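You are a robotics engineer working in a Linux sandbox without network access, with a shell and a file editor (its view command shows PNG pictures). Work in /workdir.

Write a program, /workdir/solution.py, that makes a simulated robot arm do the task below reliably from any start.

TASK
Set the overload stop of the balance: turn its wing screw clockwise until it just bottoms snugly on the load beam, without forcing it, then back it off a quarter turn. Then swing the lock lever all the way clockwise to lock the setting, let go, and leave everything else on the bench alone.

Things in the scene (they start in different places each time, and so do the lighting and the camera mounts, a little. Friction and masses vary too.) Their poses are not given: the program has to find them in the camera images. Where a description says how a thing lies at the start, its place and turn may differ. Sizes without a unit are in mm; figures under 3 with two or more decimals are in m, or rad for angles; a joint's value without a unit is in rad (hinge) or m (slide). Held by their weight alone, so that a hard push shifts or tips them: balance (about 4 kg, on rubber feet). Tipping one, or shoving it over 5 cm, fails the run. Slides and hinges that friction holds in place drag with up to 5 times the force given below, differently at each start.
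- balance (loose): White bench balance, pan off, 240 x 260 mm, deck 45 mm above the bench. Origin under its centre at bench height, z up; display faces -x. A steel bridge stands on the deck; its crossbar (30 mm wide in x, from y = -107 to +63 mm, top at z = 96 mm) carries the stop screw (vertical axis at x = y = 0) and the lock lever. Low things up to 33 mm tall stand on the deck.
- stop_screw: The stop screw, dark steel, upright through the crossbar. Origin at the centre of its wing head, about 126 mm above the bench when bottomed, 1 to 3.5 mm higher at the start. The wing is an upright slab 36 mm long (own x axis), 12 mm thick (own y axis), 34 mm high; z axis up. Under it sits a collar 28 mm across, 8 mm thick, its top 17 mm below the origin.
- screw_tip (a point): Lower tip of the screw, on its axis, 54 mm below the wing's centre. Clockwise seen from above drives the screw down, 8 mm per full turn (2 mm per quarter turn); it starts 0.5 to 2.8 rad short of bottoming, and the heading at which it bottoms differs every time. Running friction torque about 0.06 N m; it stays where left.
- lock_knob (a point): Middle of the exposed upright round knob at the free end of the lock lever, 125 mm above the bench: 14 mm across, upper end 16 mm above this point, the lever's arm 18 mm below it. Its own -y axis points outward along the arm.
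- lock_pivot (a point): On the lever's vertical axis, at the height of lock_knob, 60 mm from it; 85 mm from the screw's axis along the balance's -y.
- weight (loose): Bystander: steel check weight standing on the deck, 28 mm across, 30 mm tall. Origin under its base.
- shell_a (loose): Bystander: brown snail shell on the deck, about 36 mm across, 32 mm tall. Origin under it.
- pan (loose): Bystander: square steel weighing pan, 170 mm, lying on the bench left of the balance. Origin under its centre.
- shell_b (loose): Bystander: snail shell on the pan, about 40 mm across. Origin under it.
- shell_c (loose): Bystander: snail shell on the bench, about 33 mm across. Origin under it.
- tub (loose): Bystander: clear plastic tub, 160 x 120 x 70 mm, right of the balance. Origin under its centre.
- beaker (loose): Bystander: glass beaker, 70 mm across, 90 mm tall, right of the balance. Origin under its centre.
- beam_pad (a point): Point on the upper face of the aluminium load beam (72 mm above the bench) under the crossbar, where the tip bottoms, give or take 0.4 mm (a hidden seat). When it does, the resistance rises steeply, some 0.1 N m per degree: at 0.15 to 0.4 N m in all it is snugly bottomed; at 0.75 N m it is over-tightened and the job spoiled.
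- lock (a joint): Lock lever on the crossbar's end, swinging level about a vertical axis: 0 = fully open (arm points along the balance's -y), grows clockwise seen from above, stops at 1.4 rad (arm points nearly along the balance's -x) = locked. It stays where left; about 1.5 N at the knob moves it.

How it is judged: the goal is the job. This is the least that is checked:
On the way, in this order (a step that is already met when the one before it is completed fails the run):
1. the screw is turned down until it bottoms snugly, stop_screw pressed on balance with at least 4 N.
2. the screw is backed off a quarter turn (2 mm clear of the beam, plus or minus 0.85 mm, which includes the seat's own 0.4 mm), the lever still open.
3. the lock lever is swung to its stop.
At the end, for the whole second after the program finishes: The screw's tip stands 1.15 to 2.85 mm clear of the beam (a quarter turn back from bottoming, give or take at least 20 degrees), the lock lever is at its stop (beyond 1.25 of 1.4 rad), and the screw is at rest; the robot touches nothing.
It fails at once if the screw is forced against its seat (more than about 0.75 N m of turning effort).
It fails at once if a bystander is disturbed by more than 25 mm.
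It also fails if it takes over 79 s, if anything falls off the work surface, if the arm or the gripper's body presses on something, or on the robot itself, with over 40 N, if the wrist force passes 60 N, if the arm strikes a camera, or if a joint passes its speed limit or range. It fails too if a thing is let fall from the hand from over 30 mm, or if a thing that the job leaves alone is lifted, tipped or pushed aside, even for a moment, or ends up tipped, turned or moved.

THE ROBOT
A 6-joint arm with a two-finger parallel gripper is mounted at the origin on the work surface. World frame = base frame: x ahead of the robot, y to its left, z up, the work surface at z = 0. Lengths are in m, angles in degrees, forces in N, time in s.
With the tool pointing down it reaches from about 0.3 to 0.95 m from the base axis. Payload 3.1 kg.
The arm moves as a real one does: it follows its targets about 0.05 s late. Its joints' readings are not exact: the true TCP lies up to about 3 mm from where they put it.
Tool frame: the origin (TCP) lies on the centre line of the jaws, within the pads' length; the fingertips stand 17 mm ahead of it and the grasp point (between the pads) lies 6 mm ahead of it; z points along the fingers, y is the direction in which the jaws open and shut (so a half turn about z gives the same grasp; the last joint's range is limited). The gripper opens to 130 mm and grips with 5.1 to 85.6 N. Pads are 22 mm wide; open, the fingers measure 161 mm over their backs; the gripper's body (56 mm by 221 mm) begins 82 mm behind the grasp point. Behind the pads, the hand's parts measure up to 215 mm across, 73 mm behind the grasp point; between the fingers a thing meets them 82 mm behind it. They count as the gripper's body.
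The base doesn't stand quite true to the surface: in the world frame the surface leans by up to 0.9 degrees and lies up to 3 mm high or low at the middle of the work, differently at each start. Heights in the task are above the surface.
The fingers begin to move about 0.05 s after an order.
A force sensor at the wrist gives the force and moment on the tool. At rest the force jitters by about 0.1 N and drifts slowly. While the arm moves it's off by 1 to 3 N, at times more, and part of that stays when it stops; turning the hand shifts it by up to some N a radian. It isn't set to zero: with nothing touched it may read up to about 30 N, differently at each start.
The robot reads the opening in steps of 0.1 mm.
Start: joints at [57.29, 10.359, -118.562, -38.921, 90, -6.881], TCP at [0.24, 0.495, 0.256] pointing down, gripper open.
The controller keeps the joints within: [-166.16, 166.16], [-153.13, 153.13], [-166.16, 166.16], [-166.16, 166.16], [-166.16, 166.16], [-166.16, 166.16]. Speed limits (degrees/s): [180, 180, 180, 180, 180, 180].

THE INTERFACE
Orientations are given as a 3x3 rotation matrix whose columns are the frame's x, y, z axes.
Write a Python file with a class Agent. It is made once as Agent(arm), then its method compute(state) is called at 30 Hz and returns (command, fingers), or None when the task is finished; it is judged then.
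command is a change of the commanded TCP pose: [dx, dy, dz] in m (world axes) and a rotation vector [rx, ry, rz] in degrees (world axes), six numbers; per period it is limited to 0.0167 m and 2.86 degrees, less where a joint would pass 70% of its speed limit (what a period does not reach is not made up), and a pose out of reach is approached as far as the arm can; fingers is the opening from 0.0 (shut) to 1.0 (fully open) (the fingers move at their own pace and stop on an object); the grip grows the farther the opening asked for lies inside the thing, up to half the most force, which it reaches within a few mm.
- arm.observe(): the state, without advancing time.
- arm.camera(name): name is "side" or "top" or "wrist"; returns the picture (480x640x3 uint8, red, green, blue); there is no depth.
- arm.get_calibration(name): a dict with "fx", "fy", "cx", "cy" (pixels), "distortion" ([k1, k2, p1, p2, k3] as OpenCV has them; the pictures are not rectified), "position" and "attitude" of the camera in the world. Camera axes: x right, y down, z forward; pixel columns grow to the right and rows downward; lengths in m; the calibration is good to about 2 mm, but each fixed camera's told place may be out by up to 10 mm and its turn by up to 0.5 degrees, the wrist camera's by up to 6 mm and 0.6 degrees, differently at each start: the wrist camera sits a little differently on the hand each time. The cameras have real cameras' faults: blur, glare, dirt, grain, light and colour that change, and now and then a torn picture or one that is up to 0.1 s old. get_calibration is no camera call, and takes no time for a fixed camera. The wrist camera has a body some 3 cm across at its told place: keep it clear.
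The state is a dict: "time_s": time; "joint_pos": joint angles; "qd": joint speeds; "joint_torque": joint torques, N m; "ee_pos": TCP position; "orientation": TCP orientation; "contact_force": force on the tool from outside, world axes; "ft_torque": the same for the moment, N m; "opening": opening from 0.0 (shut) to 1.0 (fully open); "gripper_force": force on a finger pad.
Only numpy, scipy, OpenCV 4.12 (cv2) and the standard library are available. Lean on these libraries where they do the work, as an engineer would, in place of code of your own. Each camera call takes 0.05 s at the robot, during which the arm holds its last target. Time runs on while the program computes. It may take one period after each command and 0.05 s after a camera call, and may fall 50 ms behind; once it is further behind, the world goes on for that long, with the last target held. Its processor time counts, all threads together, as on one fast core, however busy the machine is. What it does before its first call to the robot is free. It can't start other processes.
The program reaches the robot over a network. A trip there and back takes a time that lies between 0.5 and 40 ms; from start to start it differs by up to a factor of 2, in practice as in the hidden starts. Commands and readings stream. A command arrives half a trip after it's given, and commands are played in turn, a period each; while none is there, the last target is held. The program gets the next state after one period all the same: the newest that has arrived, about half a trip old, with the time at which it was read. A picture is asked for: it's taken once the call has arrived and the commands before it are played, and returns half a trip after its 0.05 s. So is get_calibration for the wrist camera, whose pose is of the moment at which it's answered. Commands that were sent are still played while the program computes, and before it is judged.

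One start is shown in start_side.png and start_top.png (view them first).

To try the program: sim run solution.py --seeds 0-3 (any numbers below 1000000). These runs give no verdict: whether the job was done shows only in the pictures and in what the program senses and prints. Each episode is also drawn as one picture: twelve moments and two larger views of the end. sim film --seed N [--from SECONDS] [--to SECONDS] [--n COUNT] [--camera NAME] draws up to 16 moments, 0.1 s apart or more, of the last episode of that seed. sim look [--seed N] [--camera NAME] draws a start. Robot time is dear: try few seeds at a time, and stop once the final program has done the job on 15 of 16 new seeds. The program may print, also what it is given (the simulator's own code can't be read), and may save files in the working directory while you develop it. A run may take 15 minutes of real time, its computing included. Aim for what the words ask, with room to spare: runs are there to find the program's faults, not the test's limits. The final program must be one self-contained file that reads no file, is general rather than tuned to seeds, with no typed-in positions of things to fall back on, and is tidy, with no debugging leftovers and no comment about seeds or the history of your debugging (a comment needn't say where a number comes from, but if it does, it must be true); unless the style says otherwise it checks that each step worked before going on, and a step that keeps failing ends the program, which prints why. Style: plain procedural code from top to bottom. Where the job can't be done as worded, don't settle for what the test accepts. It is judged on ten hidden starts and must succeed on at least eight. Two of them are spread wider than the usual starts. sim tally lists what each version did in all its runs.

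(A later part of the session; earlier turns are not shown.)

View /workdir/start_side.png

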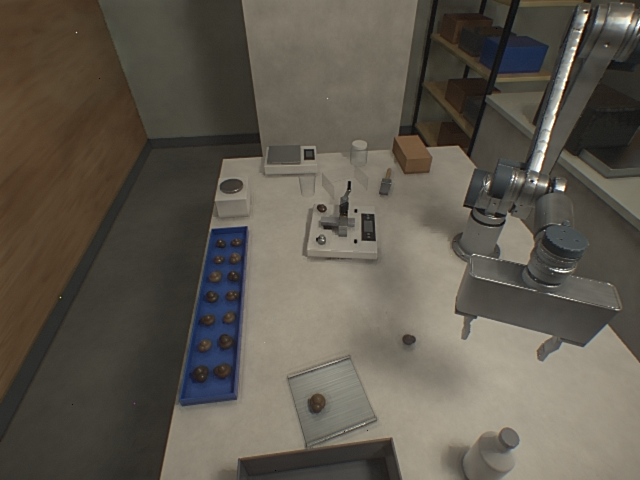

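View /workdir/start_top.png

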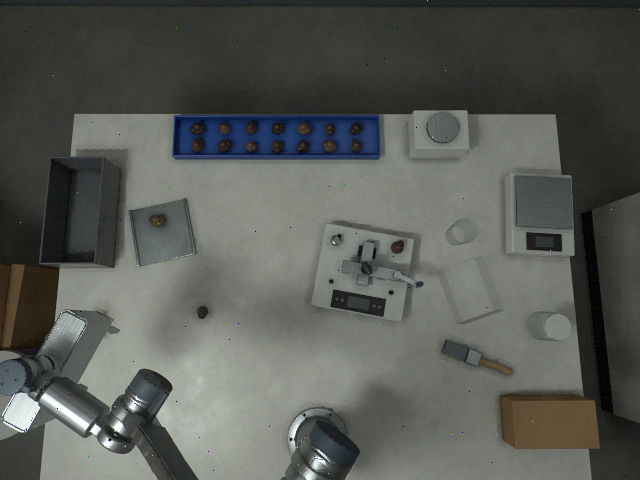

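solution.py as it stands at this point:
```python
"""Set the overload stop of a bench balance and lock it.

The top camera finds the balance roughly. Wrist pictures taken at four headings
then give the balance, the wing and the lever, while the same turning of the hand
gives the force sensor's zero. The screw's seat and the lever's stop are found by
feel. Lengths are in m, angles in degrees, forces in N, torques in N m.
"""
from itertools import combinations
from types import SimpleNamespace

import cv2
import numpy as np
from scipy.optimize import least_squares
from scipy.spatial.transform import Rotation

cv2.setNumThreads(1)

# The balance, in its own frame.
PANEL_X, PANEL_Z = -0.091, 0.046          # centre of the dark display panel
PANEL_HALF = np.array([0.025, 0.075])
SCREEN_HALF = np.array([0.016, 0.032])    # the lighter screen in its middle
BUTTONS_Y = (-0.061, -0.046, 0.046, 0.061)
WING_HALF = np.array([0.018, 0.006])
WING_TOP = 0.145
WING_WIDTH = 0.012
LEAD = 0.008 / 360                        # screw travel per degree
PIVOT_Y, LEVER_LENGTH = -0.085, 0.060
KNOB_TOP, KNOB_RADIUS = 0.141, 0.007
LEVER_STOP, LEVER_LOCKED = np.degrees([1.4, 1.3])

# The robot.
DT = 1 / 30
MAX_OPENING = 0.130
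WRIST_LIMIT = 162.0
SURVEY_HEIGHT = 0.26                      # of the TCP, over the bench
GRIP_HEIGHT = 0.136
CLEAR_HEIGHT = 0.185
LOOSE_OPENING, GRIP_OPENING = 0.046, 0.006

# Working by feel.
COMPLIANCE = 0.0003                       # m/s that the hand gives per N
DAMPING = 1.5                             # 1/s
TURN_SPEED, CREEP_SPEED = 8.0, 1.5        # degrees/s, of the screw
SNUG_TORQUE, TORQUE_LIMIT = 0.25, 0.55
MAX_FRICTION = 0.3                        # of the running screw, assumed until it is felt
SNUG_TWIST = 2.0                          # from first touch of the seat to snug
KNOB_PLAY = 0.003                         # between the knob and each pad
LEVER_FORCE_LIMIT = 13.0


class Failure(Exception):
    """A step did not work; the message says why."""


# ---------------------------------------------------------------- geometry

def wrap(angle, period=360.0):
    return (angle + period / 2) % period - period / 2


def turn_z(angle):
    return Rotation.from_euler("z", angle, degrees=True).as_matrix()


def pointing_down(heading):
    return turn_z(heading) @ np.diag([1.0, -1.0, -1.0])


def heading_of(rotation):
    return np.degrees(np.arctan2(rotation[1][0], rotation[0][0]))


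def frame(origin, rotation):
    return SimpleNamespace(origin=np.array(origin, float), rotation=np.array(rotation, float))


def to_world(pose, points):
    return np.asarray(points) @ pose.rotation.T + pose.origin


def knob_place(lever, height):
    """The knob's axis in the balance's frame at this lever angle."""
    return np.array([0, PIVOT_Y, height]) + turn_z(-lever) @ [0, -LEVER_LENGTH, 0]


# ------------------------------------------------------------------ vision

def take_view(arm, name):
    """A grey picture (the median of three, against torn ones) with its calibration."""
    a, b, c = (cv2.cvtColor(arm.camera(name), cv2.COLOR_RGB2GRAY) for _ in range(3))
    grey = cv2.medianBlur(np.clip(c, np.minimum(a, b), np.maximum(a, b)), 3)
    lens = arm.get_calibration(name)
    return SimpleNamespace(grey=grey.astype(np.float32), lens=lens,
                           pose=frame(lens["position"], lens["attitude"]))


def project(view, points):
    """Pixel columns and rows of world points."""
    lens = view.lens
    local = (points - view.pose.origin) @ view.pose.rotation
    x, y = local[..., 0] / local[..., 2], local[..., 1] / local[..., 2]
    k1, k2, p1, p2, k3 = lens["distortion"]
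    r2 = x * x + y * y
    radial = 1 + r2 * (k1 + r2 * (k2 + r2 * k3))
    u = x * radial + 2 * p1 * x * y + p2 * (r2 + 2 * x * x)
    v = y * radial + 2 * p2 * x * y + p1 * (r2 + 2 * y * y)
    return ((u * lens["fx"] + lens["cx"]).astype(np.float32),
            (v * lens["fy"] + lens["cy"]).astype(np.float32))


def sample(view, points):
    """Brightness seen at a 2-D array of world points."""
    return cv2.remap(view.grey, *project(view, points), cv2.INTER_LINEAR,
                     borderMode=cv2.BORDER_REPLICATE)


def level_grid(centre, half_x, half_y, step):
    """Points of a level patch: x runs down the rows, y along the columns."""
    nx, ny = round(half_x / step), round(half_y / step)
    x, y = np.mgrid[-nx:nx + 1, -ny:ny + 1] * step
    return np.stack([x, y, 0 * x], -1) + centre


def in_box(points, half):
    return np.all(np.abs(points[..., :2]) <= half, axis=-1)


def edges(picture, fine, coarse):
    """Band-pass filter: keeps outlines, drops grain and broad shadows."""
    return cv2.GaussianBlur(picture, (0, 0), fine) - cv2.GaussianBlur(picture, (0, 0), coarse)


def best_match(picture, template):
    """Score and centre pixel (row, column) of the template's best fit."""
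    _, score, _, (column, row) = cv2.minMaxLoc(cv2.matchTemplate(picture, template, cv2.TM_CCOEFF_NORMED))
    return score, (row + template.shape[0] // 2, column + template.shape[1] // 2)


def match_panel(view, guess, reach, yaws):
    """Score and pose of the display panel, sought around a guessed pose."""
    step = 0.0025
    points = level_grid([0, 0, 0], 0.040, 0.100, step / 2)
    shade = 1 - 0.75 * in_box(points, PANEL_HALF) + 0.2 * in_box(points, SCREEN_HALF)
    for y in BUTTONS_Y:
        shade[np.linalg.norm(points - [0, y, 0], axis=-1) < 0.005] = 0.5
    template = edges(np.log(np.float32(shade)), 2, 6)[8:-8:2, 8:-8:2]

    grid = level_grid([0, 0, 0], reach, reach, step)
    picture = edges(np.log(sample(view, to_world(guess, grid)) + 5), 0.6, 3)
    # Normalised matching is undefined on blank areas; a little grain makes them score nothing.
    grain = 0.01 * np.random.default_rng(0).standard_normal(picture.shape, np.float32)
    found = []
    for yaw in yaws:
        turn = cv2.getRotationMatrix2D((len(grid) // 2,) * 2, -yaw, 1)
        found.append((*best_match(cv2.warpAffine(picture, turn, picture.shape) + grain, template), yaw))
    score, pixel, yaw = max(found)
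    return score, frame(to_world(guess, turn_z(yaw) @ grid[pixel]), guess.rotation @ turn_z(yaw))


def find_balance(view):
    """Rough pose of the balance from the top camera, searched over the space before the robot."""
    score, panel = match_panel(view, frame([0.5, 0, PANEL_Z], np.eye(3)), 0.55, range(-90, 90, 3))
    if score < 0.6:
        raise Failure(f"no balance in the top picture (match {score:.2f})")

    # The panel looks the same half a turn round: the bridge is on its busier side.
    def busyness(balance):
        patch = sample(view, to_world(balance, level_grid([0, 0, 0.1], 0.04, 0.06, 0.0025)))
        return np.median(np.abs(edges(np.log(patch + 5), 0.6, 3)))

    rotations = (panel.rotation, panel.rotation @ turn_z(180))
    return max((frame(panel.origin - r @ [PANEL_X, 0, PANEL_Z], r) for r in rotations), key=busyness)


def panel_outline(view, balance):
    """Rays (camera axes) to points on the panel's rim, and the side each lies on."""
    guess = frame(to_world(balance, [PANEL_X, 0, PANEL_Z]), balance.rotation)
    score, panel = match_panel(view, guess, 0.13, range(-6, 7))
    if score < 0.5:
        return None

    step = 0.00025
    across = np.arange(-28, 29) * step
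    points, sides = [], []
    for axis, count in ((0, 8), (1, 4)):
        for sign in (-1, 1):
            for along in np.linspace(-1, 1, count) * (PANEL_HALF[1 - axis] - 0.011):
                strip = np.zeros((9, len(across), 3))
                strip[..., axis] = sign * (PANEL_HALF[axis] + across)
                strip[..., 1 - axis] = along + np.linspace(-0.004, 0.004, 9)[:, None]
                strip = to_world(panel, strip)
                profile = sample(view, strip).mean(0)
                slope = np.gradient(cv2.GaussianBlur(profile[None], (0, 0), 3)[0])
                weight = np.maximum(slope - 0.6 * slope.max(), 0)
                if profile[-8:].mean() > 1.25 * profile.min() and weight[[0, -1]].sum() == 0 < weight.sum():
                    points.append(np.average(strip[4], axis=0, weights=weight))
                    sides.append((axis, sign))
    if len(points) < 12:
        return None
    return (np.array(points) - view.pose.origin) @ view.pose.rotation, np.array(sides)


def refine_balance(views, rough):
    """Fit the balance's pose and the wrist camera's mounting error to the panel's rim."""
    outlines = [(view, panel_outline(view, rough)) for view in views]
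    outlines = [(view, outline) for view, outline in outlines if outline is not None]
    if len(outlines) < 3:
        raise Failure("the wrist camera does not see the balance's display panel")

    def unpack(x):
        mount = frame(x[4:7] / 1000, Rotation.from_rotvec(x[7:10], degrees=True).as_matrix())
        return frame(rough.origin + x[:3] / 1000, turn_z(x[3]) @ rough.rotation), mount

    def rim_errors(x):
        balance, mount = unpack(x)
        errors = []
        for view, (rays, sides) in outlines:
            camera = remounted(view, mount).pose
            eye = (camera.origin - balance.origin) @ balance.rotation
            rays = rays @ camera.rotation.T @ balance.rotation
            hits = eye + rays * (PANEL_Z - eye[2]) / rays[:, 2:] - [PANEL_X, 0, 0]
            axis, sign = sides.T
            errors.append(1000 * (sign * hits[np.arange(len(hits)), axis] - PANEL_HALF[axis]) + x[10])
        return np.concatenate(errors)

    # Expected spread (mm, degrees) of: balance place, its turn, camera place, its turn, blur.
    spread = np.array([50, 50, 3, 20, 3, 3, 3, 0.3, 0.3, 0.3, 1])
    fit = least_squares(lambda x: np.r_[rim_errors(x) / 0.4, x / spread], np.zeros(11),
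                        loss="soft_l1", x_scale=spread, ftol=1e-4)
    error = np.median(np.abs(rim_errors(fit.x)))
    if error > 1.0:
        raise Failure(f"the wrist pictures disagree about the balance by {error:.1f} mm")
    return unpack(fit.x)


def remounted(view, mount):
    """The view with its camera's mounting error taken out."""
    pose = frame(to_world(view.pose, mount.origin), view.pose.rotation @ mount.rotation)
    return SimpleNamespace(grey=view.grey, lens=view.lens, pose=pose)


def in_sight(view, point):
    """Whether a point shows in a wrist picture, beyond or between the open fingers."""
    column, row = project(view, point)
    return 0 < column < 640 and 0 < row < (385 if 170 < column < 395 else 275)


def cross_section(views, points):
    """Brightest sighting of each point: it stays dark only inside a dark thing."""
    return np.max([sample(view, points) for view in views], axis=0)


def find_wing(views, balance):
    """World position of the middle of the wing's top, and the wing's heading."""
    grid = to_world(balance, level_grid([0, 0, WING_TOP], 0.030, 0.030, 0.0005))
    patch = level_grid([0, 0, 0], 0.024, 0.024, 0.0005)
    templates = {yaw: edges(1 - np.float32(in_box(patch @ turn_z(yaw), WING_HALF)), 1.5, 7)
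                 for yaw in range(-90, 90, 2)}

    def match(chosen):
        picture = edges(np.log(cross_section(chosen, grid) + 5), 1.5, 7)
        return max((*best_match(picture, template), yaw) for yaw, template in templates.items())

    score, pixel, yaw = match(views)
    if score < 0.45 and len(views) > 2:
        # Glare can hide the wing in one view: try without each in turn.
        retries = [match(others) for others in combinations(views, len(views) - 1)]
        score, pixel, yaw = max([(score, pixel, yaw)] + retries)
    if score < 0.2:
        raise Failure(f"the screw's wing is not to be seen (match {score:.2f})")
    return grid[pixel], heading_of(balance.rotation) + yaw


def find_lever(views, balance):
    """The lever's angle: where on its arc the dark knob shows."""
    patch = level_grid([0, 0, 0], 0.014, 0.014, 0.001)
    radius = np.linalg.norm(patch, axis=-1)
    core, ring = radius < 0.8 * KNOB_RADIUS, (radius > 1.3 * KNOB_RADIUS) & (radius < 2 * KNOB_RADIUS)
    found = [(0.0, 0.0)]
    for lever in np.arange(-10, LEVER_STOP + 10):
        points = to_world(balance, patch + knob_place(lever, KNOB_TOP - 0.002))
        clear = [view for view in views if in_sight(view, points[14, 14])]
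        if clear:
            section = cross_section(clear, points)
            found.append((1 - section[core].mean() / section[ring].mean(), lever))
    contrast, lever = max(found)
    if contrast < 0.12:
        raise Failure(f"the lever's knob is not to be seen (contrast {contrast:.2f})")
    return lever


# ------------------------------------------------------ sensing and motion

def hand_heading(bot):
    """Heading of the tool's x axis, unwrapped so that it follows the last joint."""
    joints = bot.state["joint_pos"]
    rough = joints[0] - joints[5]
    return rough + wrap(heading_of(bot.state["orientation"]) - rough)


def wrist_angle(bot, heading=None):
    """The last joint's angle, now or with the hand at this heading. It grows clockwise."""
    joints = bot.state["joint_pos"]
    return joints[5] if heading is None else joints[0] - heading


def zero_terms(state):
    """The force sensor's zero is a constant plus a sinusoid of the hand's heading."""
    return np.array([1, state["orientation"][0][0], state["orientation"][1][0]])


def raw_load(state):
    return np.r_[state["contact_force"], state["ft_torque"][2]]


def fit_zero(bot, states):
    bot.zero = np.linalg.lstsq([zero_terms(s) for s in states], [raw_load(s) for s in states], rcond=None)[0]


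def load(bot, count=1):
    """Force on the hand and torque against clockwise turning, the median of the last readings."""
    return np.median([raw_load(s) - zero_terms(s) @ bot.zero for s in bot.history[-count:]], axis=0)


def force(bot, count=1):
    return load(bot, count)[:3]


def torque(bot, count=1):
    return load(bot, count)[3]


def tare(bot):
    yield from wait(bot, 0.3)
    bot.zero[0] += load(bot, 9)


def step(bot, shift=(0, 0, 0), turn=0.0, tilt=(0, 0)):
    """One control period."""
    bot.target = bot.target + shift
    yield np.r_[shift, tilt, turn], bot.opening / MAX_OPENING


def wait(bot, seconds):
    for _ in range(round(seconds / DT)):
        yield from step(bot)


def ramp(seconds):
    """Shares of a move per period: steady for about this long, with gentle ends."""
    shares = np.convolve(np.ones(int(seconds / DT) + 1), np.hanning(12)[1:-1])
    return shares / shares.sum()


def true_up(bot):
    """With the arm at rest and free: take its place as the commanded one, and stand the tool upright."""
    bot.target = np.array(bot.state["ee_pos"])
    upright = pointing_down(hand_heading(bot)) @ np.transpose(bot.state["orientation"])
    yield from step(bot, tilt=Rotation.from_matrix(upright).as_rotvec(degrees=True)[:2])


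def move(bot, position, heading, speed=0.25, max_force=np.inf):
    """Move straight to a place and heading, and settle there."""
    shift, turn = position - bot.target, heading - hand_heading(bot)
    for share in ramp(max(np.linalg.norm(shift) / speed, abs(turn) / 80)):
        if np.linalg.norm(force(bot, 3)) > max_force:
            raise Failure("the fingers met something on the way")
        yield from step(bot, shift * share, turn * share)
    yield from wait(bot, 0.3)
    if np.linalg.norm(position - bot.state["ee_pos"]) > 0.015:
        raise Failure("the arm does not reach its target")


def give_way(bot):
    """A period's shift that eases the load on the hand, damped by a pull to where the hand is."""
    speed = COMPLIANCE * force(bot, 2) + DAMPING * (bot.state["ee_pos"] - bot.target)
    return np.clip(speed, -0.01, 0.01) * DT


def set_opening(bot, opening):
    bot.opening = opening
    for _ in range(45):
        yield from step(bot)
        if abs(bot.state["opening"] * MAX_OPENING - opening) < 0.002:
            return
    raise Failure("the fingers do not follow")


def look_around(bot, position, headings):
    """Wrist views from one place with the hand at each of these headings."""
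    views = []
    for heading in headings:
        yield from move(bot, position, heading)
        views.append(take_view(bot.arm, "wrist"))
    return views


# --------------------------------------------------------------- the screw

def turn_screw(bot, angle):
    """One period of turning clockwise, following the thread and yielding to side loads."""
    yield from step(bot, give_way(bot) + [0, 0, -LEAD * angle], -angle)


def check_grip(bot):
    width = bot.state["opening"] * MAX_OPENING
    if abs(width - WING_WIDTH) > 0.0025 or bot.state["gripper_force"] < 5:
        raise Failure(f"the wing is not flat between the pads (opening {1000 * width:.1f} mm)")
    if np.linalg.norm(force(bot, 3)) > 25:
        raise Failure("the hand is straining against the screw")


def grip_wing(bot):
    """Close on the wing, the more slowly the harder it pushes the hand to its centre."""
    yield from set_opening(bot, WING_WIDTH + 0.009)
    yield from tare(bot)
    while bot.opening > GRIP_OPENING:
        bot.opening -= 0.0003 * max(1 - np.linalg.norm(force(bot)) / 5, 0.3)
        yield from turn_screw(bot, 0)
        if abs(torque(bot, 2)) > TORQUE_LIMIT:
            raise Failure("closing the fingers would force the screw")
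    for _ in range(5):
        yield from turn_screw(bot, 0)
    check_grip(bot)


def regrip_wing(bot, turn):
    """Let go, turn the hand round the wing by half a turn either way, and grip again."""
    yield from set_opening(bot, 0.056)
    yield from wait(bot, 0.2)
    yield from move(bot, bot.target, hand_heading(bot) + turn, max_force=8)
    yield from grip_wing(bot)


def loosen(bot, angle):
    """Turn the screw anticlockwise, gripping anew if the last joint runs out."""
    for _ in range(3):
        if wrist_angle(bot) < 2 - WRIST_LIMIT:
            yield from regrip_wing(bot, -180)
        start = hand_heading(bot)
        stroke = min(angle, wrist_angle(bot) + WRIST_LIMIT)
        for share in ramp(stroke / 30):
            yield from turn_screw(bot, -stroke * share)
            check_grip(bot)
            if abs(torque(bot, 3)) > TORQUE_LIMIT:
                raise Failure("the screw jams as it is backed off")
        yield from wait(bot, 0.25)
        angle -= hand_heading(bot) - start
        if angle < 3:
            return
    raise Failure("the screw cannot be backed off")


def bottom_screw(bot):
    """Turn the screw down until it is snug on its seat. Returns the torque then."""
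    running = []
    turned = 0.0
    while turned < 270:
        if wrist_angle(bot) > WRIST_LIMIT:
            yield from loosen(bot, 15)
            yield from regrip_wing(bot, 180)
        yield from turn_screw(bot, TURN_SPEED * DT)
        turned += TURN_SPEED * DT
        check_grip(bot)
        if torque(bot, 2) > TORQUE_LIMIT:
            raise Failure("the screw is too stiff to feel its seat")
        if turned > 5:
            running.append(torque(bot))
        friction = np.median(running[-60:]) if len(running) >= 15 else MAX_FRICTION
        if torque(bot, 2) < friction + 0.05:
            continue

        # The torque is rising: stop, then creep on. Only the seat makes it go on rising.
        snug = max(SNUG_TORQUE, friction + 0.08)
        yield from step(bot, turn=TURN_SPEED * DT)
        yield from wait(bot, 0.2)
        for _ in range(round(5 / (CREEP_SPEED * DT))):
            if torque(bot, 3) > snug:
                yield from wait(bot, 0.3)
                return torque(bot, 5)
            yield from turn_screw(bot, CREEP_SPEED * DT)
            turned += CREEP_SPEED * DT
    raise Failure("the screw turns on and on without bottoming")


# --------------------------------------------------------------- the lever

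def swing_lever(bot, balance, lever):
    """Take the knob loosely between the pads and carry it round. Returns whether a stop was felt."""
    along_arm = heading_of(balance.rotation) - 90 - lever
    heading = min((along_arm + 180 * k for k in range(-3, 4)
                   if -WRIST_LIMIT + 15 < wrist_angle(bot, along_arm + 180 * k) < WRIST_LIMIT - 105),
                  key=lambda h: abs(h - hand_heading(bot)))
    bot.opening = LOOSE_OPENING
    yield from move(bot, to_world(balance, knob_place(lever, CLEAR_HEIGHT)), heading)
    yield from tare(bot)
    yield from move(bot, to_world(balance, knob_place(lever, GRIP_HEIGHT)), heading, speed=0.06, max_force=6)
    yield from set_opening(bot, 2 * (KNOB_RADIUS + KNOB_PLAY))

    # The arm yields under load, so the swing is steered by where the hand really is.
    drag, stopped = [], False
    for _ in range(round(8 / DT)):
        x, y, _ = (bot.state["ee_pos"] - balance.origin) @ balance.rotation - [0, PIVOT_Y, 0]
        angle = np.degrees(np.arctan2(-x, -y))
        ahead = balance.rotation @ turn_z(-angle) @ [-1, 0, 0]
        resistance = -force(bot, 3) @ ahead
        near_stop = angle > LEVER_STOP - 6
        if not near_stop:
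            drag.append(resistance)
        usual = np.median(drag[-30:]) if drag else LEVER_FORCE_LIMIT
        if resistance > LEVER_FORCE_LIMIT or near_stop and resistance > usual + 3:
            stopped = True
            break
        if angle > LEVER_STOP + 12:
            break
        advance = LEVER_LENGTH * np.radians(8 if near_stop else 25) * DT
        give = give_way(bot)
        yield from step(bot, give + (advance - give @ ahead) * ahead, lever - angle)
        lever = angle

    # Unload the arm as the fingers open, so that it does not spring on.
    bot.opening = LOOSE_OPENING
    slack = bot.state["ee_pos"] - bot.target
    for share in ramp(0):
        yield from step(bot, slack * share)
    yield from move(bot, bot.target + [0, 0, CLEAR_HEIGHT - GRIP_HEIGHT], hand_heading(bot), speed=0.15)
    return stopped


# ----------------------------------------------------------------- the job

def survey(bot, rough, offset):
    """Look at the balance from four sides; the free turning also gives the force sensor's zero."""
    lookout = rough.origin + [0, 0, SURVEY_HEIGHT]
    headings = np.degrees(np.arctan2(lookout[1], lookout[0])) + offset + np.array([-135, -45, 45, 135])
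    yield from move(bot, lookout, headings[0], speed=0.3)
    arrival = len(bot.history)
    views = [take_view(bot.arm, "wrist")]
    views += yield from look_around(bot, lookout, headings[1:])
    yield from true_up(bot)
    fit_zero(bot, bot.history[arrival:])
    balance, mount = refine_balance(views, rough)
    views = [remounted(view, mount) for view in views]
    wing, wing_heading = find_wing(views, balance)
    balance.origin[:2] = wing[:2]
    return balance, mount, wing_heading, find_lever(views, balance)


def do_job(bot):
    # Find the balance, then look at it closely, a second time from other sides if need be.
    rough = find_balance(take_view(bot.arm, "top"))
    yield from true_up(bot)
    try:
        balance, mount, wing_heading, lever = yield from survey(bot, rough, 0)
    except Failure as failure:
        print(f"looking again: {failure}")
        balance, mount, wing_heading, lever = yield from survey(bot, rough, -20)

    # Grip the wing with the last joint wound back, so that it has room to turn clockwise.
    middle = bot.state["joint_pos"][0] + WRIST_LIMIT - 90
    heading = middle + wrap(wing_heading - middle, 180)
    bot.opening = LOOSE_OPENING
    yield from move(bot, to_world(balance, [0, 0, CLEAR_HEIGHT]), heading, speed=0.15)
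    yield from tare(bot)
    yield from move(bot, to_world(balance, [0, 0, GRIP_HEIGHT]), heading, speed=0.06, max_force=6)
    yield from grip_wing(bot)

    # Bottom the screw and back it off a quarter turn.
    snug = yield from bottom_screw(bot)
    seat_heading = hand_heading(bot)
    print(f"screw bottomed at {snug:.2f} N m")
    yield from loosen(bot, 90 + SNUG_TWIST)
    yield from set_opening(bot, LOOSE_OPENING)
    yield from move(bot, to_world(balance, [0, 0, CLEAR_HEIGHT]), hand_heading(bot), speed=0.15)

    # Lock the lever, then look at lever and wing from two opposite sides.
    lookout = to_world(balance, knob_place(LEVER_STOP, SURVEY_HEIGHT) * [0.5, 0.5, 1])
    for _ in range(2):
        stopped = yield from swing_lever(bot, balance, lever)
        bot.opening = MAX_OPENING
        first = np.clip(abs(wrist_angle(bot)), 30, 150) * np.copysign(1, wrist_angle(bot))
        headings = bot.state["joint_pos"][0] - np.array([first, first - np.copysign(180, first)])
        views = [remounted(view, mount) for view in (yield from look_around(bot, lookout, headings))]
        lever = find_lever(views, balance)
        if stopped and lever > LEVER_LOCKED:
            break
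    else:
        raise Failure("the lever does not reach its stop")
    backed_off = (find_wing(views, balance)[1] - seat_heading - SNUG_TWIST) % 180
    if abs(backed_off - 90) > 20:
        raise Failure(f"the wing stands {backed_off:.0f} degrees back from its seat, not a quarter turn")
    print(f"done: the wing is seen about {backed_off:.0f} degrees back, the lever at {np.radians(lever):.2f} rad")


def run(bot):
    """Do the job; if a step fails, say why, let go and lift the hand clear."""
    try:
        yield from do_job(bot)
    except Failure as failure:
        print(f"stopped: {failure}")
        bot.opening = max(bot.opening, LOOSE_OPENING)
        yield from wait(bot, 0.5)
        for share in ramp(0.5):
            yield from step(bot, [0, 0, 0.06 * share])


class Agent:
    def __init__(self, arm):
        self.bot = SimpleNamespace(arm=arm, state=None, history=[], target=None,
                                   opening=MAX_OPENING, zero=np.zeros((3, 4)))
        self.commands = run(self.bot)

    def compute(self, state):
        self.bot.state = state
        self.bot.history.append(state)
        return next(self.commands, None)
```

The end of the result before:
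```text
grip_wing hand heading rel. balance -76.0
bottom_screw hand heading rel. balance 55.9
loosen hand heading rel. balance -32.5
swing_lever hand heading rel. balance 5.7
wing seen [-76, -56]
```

```bash
cd /workdir; python3 - <<'E'
s=open('solution.py').read()
def sub(a,b,new):
    global s
    i=s.index(a);j=s.index(b,i);s=s[:i]+new+s[j:]
sub('        first = np.clip','        views = [remounted(view, mount) for view in (yield','''        headings = bot.state["joint_pos"][0] - np.copysign(120, wrist_angle(bot)) * np.array([1, 0, -1])
''')
s=s.replace('from two opposite sides','from three sides').replace('len(views) > 2:','len(views) > 3:')
s=s.replace('''                if profile[-8:].mean() > 1.25 * profile.min() and weight[[0, -1]].sum() == 0 < weight.sum():
''','''                whole_edge = weight.any() and not weight[[0, -1]].any()
                if whole_edge and profile[-8:].mean() > 1.25 * profile.min():
''')
s=s.replace('''    print(f"screw bottomed at {snug:.2f} N m")
    yield from loosen(bot, 90 + SNUG_TWIST)
''','''    yield from loosen(bot, 90 + SNUG_TWIST)
    print(f"screw bottomed at {snug:.2f} N m, then turned back {(hand_heading(bot) - seat_heading) % 180:.0f} degrees")
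''')
open('solution.py','w').write(s)
E
sim run solution.py --seeds 1000-1007
```

```text
seed 1000: ran (56.88 s, 0.38 s of it while the program computed)
  peaks (forces smoothed over 0.04 s; joint_speed as a share of its limit): {'wrist_N': 10.43, 'joint_speed': 0.56}
  printed:
    screw bottomed at 0.27 N m, then turned back 92 degrees
    done: the wing is seen about 89 degrees back, the lever at 1.41 rad
seed 1001: ran (51.37 s, 0.33 s of it while the program computed)
  peaks (forces smoothed over 0.04 s; joint_speed as a share of its limit): {'wrist_N': 10.51, 'joint_speed': 0.45}
  printed:
    screw bottomed at 0.29 N m, then turned back 91 degrees
    done: the wing is seen about 82 degrees back, the lever at 1.41 rad
seed 1002: ran (49.59 s, 0.45 s of it while the program computed)
  peaks (forces smoothed over 0.04 s; joint_speed as a share of its limit): {'wrist_N': 9.41, 'joint_speed': 0.45}
  printed:
    screw bottomed at 0.26 N m, then turned back 91 degrees
    done: the wing is seen about 93 degrees back, the lever at 1.38 rad
seed 1003: ran (47.49 s, 0.43 s of it while the program computed)
  peaks (forces smoothed over 0.04 s; joint_speed as a share of its limit): {'wrist_N': 10.93, 'joint_speed': 0.51}
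  printed:
    screw bottomed at 0.28 N m, then turned back 92 degrees
    done: the wing is seen about 92 degrees back, the lever at 1.41 rad
seed 1004: ran (51.06 s, 0.31 s of it while the program computed)
  peaks (forces smoothed over 0.04 s; joint_speed as a share of its limit): {'wrist_N': 10.93, 'joint_speed': 0.54}
  printed:
    screw bottomed at 0.26 N m, then turned back 92 degrees
    done: the wing is seen about 86 degrees back, the lever at 1.45 rad
seed 1005: ran (49.48 s, 0.35 s of it while the program computed)
  peaks (forces smoothed over 0.04 s; joint_speed as a share of its limit): {'wrist_N': 11.36, 'joint_speed': 0.45}
  printed:
    screw bottomed at 0.26 N m, then turned back 92 degrees
    done: the wing is seen about 85 degrees back, the lever at 1.43 rad
seed 1006: ran (55.55 s, 0.31 s of it while the program computed)
  peaks (forces smoothed over 0.04 s; joint_speed as a share of its limit): {'wrist_N': 11.64, 'joint_speed': 0.53}
  printed:
    screw bottomed at 0.25 N m, then turned back 92 degrees
    done: the wing is seen about 91 degrees back, the lever at 1.41 rad
seed 1007: ran (49.66 s, 0.38 s of it while the program computed)
  peaks (forces smoothed over 0.04 s; joint_speed as a share of its limit): {'wrist_N': 11.05, 'joint_speed': 0.45}
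  printed:
    screw bottomed at 0.28 N m, then turned back 91 degrees
    done: the wing is seen about 95 degrees back, the lever at 1.41 rad
seed 1000 drawn, picture: /workdir/pics/film_27_1000.png
seed 1001 drawn, picture: /workdir/pics/film_27_1001.png
seed 1002 drawn, picture: /workdir/pics/film_27_1002.png
seed 1003 drawn, picture: /workdir/pics/film_27_1003.png
seed 1004 drawn, picture: /workdir/pics/film_27_1004.png
seed 1005 drawn, picture: /workdir/pics/film_27_1005.png
seed 1006 drawn, picture: /workdir/pics/film_27_1006.png
seed 1007 drawn, picture: /workdir/pics/film_27_1007.png
8 run
```

```bash
cd /workdir; sim run solution.py --seeds 1008-1015 | grep -v drawn; sim tally; python3 -c "
import cv2,numpy as np,glob
im=[cv2.resize(cv2.imread(glob.glob(f'pics/film_*_{s}.png')[0])[675:],(960,360),interpolation=cv2.INTER_AREA) for s in range(1000,1016)]
for k in (0,1): cv2.imwrite(f'e{k}.png',np.vstack([np.hstack(im[i:i+2]) for i in range(8*k,8*k+8,2)]))"
```

View /workdir/e0.png

View /workdir/e1.png

```text
seed 1008: ran (55.9 s, 0.39 s of it while the program computed)
  peaks (forces smoothed over 0.04 s; joint_speed as a share of its limit): {'wrist_N': 12.42, 'joint_speed': 0.51}
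  printed:
    screw bottomed at 0.27 N m, then turned back 92 degrees
    done: the wing is seen about 95 degrees back, the lever at 1.41 rad
seed 1009: ran (49.71 s, 0.42 s of it while the program computed)
  peaks (forces smoothed over 0.04 s; joint_speed as a share of its limit): {'wrist_N': 12.67, 'joint_speed': 0.45}
  printed:
    screw bottomed at 0.27 N m, then turned back 92 degrees
    done: the wing is seen about 89 degrees back, the lever at 1.43 rad
seed 1010: ran (47.08 s, 0.38 s of it while the program computed)
  peaks (forces smoothed over 0.04 s; joint_speed as a share of its limit): {'wrist_N': 11.53, 'joint_speed': 0.45}
  printed:
    screw bottomed at 0.27 N m, then turned back 91 degrees
    done: the wing is seen about 91 degrees back, the lever at 1.41 rad
seed 1011: ran (56.43 s, 0.42 s of it while the program computed)
  peaks (forces smoothed over 0.04 s; joint_speed as a share of its limit): {'wrist_N': 11.15, 'joint_speed': 0.46}
  printed:
    screw bottomed at 0.26 N m, then turned back 92 degrees
    done: the wing is seen about 89 degrees back, the lever at 1.43 rad
seed 1012: ran (46.55 s, 0.4 s of it while the program computed)
  peaks (forces smoothed over 0.04 s; joint_speed as a share of its limit): {'wrist_N': 16.56, 'joint_speed': 0.45}
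  printed:
    screw bottomed at 0.26 N m, then turned back 91 degrees
    done: the wing is seen about 85 degrees back, the lever at 1.41 rad
seed 1013: ran (54.25 s, 0.43 s of it while the program computed)
  peaks (forces smoothed over 0.04 s; joint_speed as a share of its limit): {'wrist_N': 7.31, 'joint_speed': 0.56}
  printed:
    screw bottomed at 0.27 N m, then turned back 92 degrees
    done: the wing is seen about 89 degrees back, the lever at 1.41 rad
seed 1014: ran (52.76 s, 0.53 s of it while the program computed)
  peaks (forces smoothed over 0.04 s; joint_speed as a share of its limit): {'wrist_N': 10.69, 'joint_speed': 0.51}
  printed:
    screw bottomed at 0.27 N m, then turned back 92 degrees
    done: the wing is seen about 90 degrees back, the lever at 1.40 rad
seed 1015: ran (56.23 s, 0.31 s of it while the program computed)
  peaks (forces smoothed over 0.04 s; joint_speed as a share of its limit): {'wrist_N': 14.14, 'joint_speed': 0.45}
  printed:
    screw bottomed at 0.27 N m, then turned back 92 degrees
    done: the wing is seen about 87 degrees back, the lever at 1.41 rad
8 run
version 1, p0.py: 1 runs, on seeds 0; peak wrist force 0 N, highest fall 0 mm, largest shift of a thing to be left alone 0 mm
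version 2, p1.py: 1 runs, on seeds 0; peak wrist force 2 N, highest fall 0 mm, largest shift of a thing to be left alone 0 mm
version 3, dbg.py: 1 runs, on seeds 0; peak wrist force 10 N, highest fall 0 mm, largest shift of a thing to be left alone 0 mm
version 4, dbg.py: 3 runs, on seeds 1-3; peak wrist force 20 N, highest fall 0 mm, largest shift of a thing to be left alone 0 mm
version 5, dbg.py: 6 runs, on seeds 4-9; peak wrist force 12 N, highest fall 0 mm, largest shift of a thing to be left alone 0 mm
version 6, dbg.py: 1 runs, on seeds 4; peak wrist force 13 N, highest fall 0 mm, largest shift of a thing to be left alone 0 mm
version 7, dbg.py: 3 runs, on seeds 10-12; peak wrist force 11 N, highest fall 0 mm, largest shift of a thing to be left alone 0 mm
version 8, dbg.py: 1 runs, on seeds 1; peak wrist force 11 N, highest fall 0 mm, largest shift of a thing to be left alone 0 mm
version 9, dbg.py: 2 runs, on seeds 528,572; peak wrist force 11 N, highest fall 0 mm, largest shift of a thing to be left alone 0 mm
version 10, solution.py as it stands: 16 runs, on seeds 1000-1015; peak wrist force 17 N, highest fall 0 mm, largest shift of a thing to be left alone 0 mm
```

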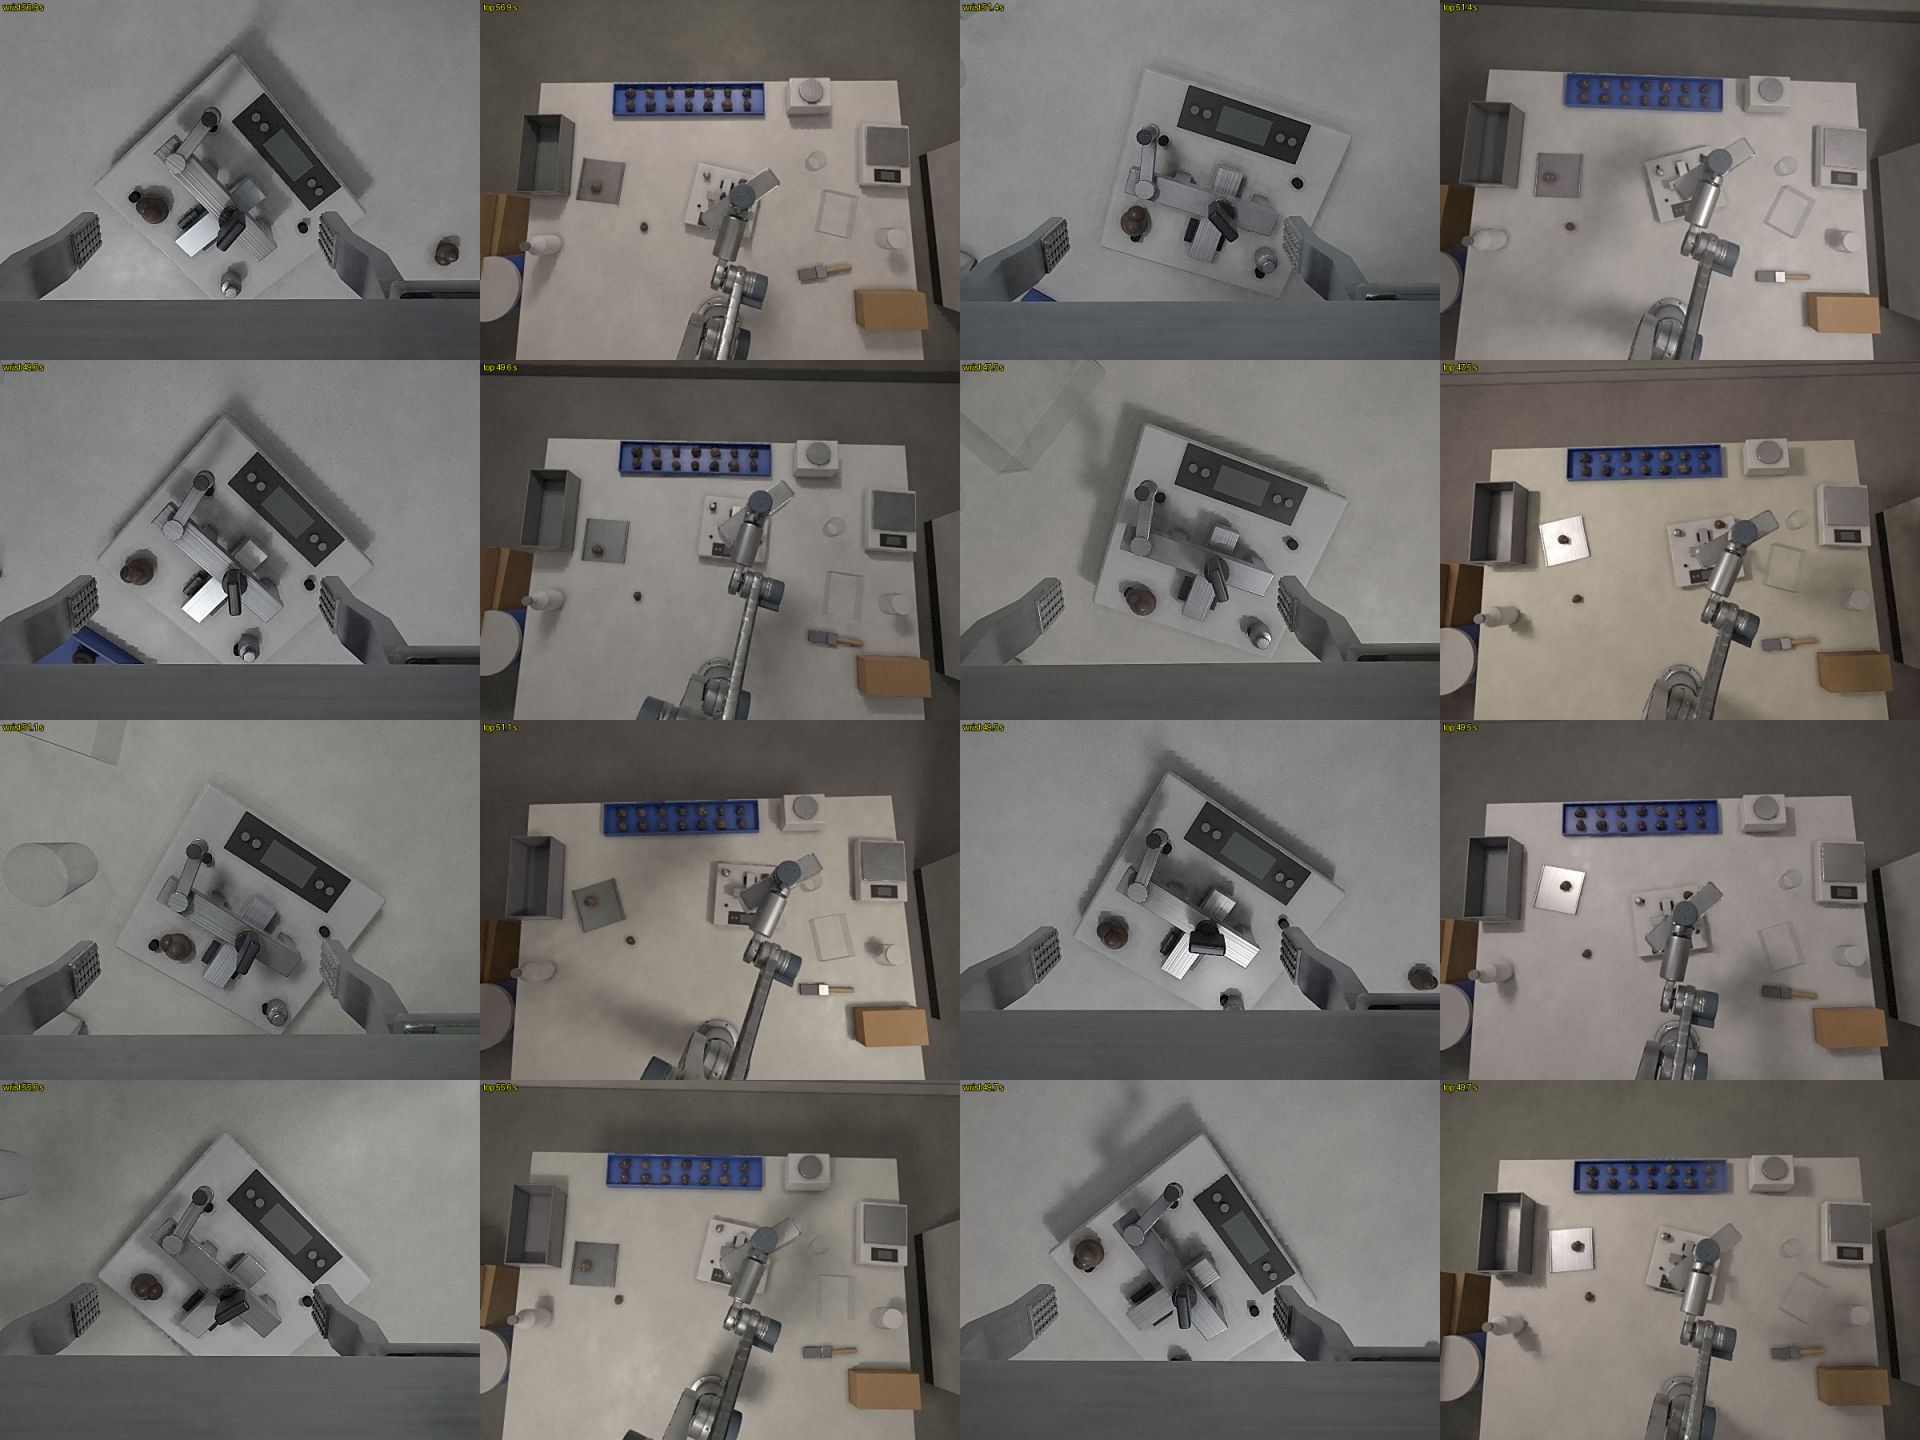

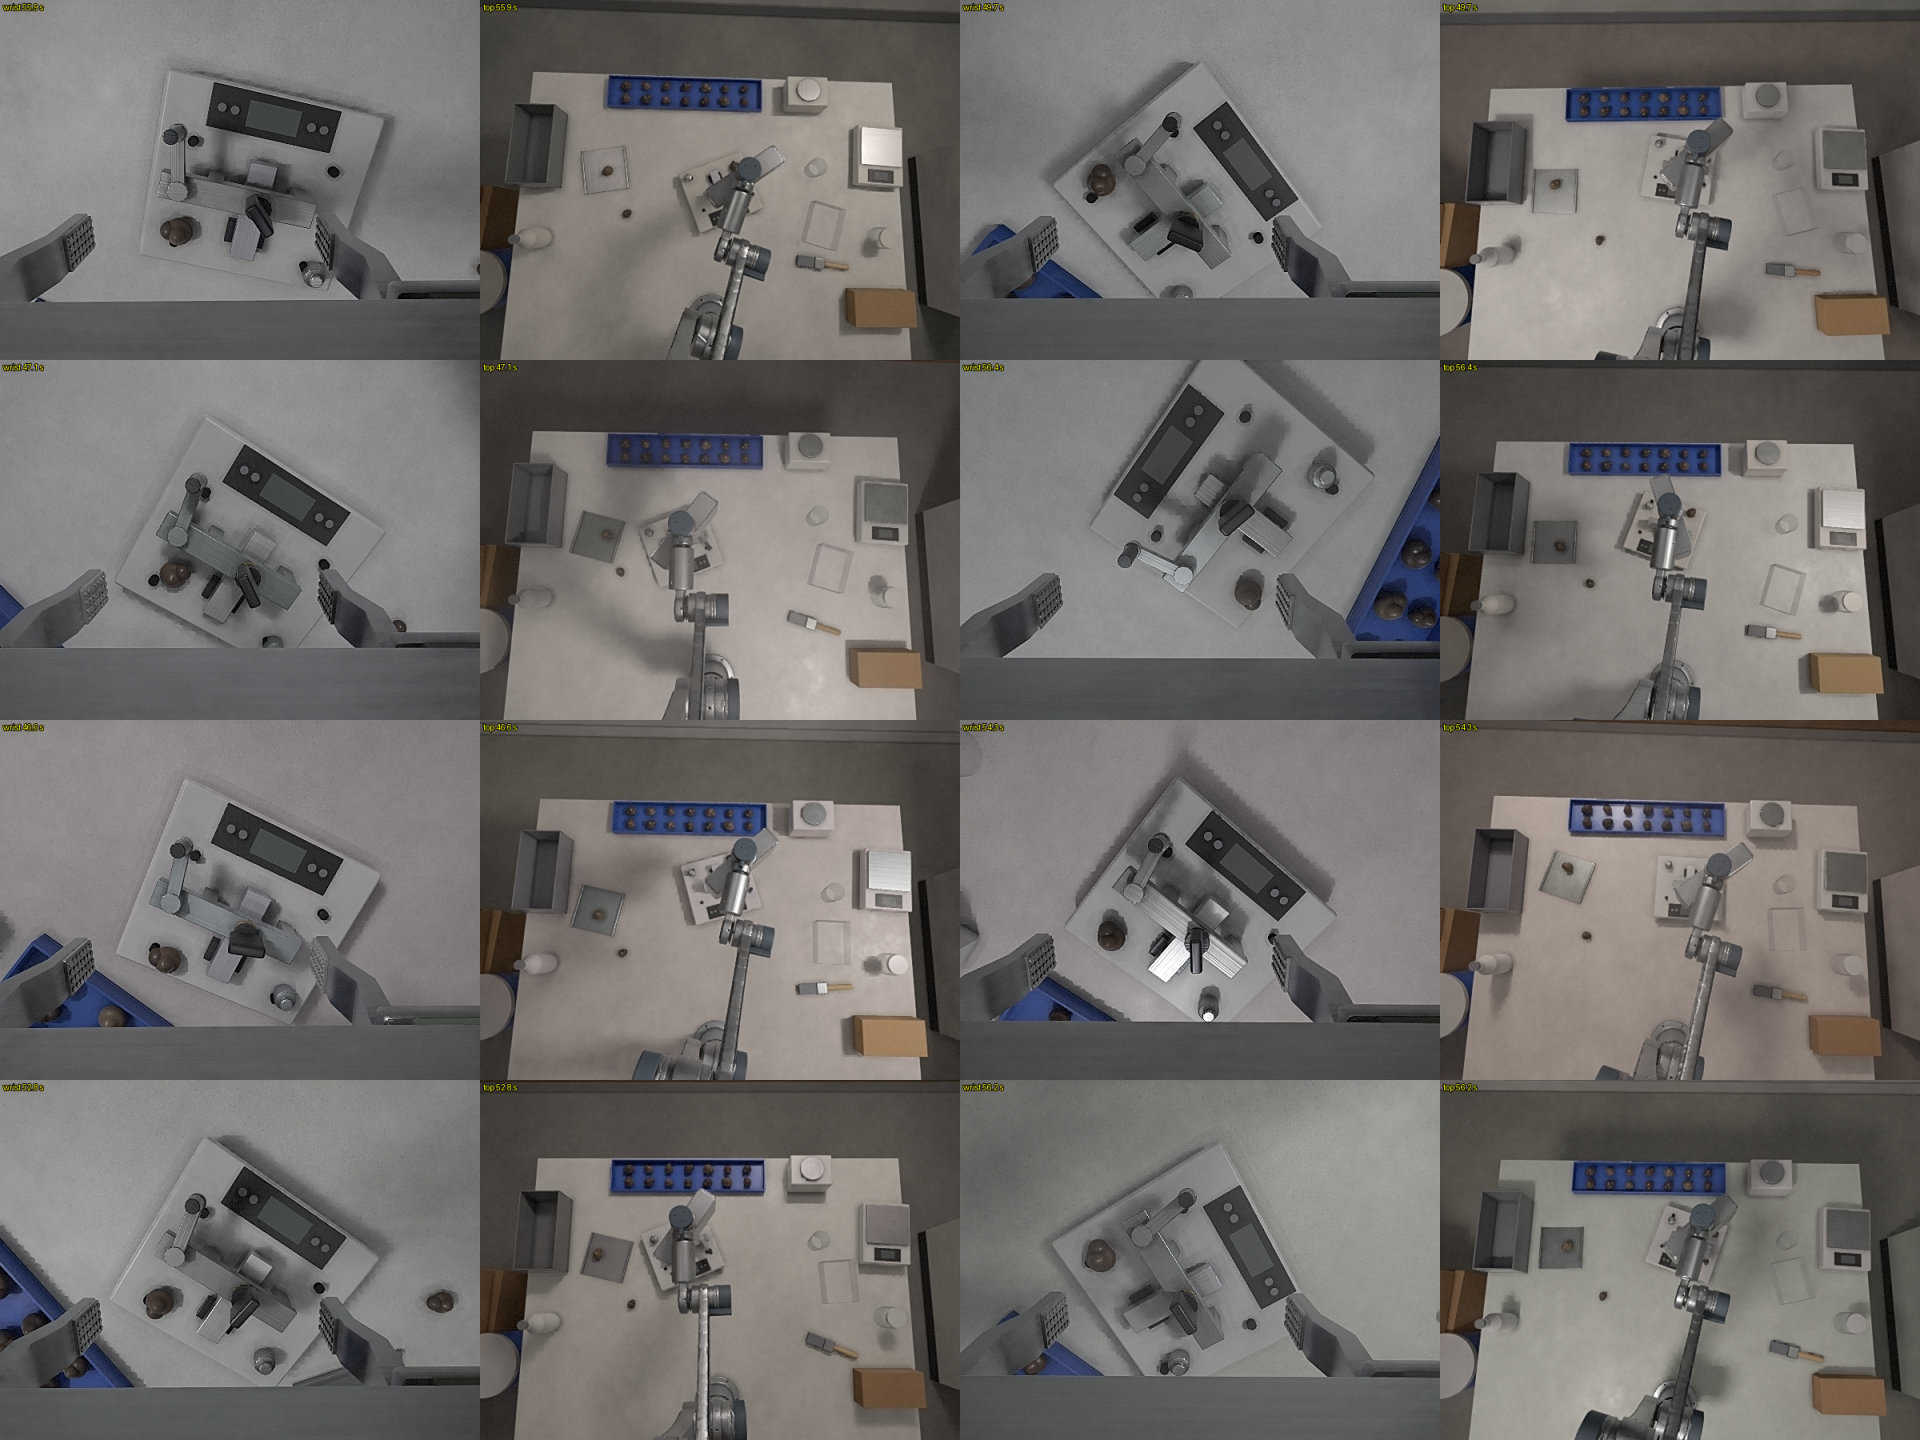

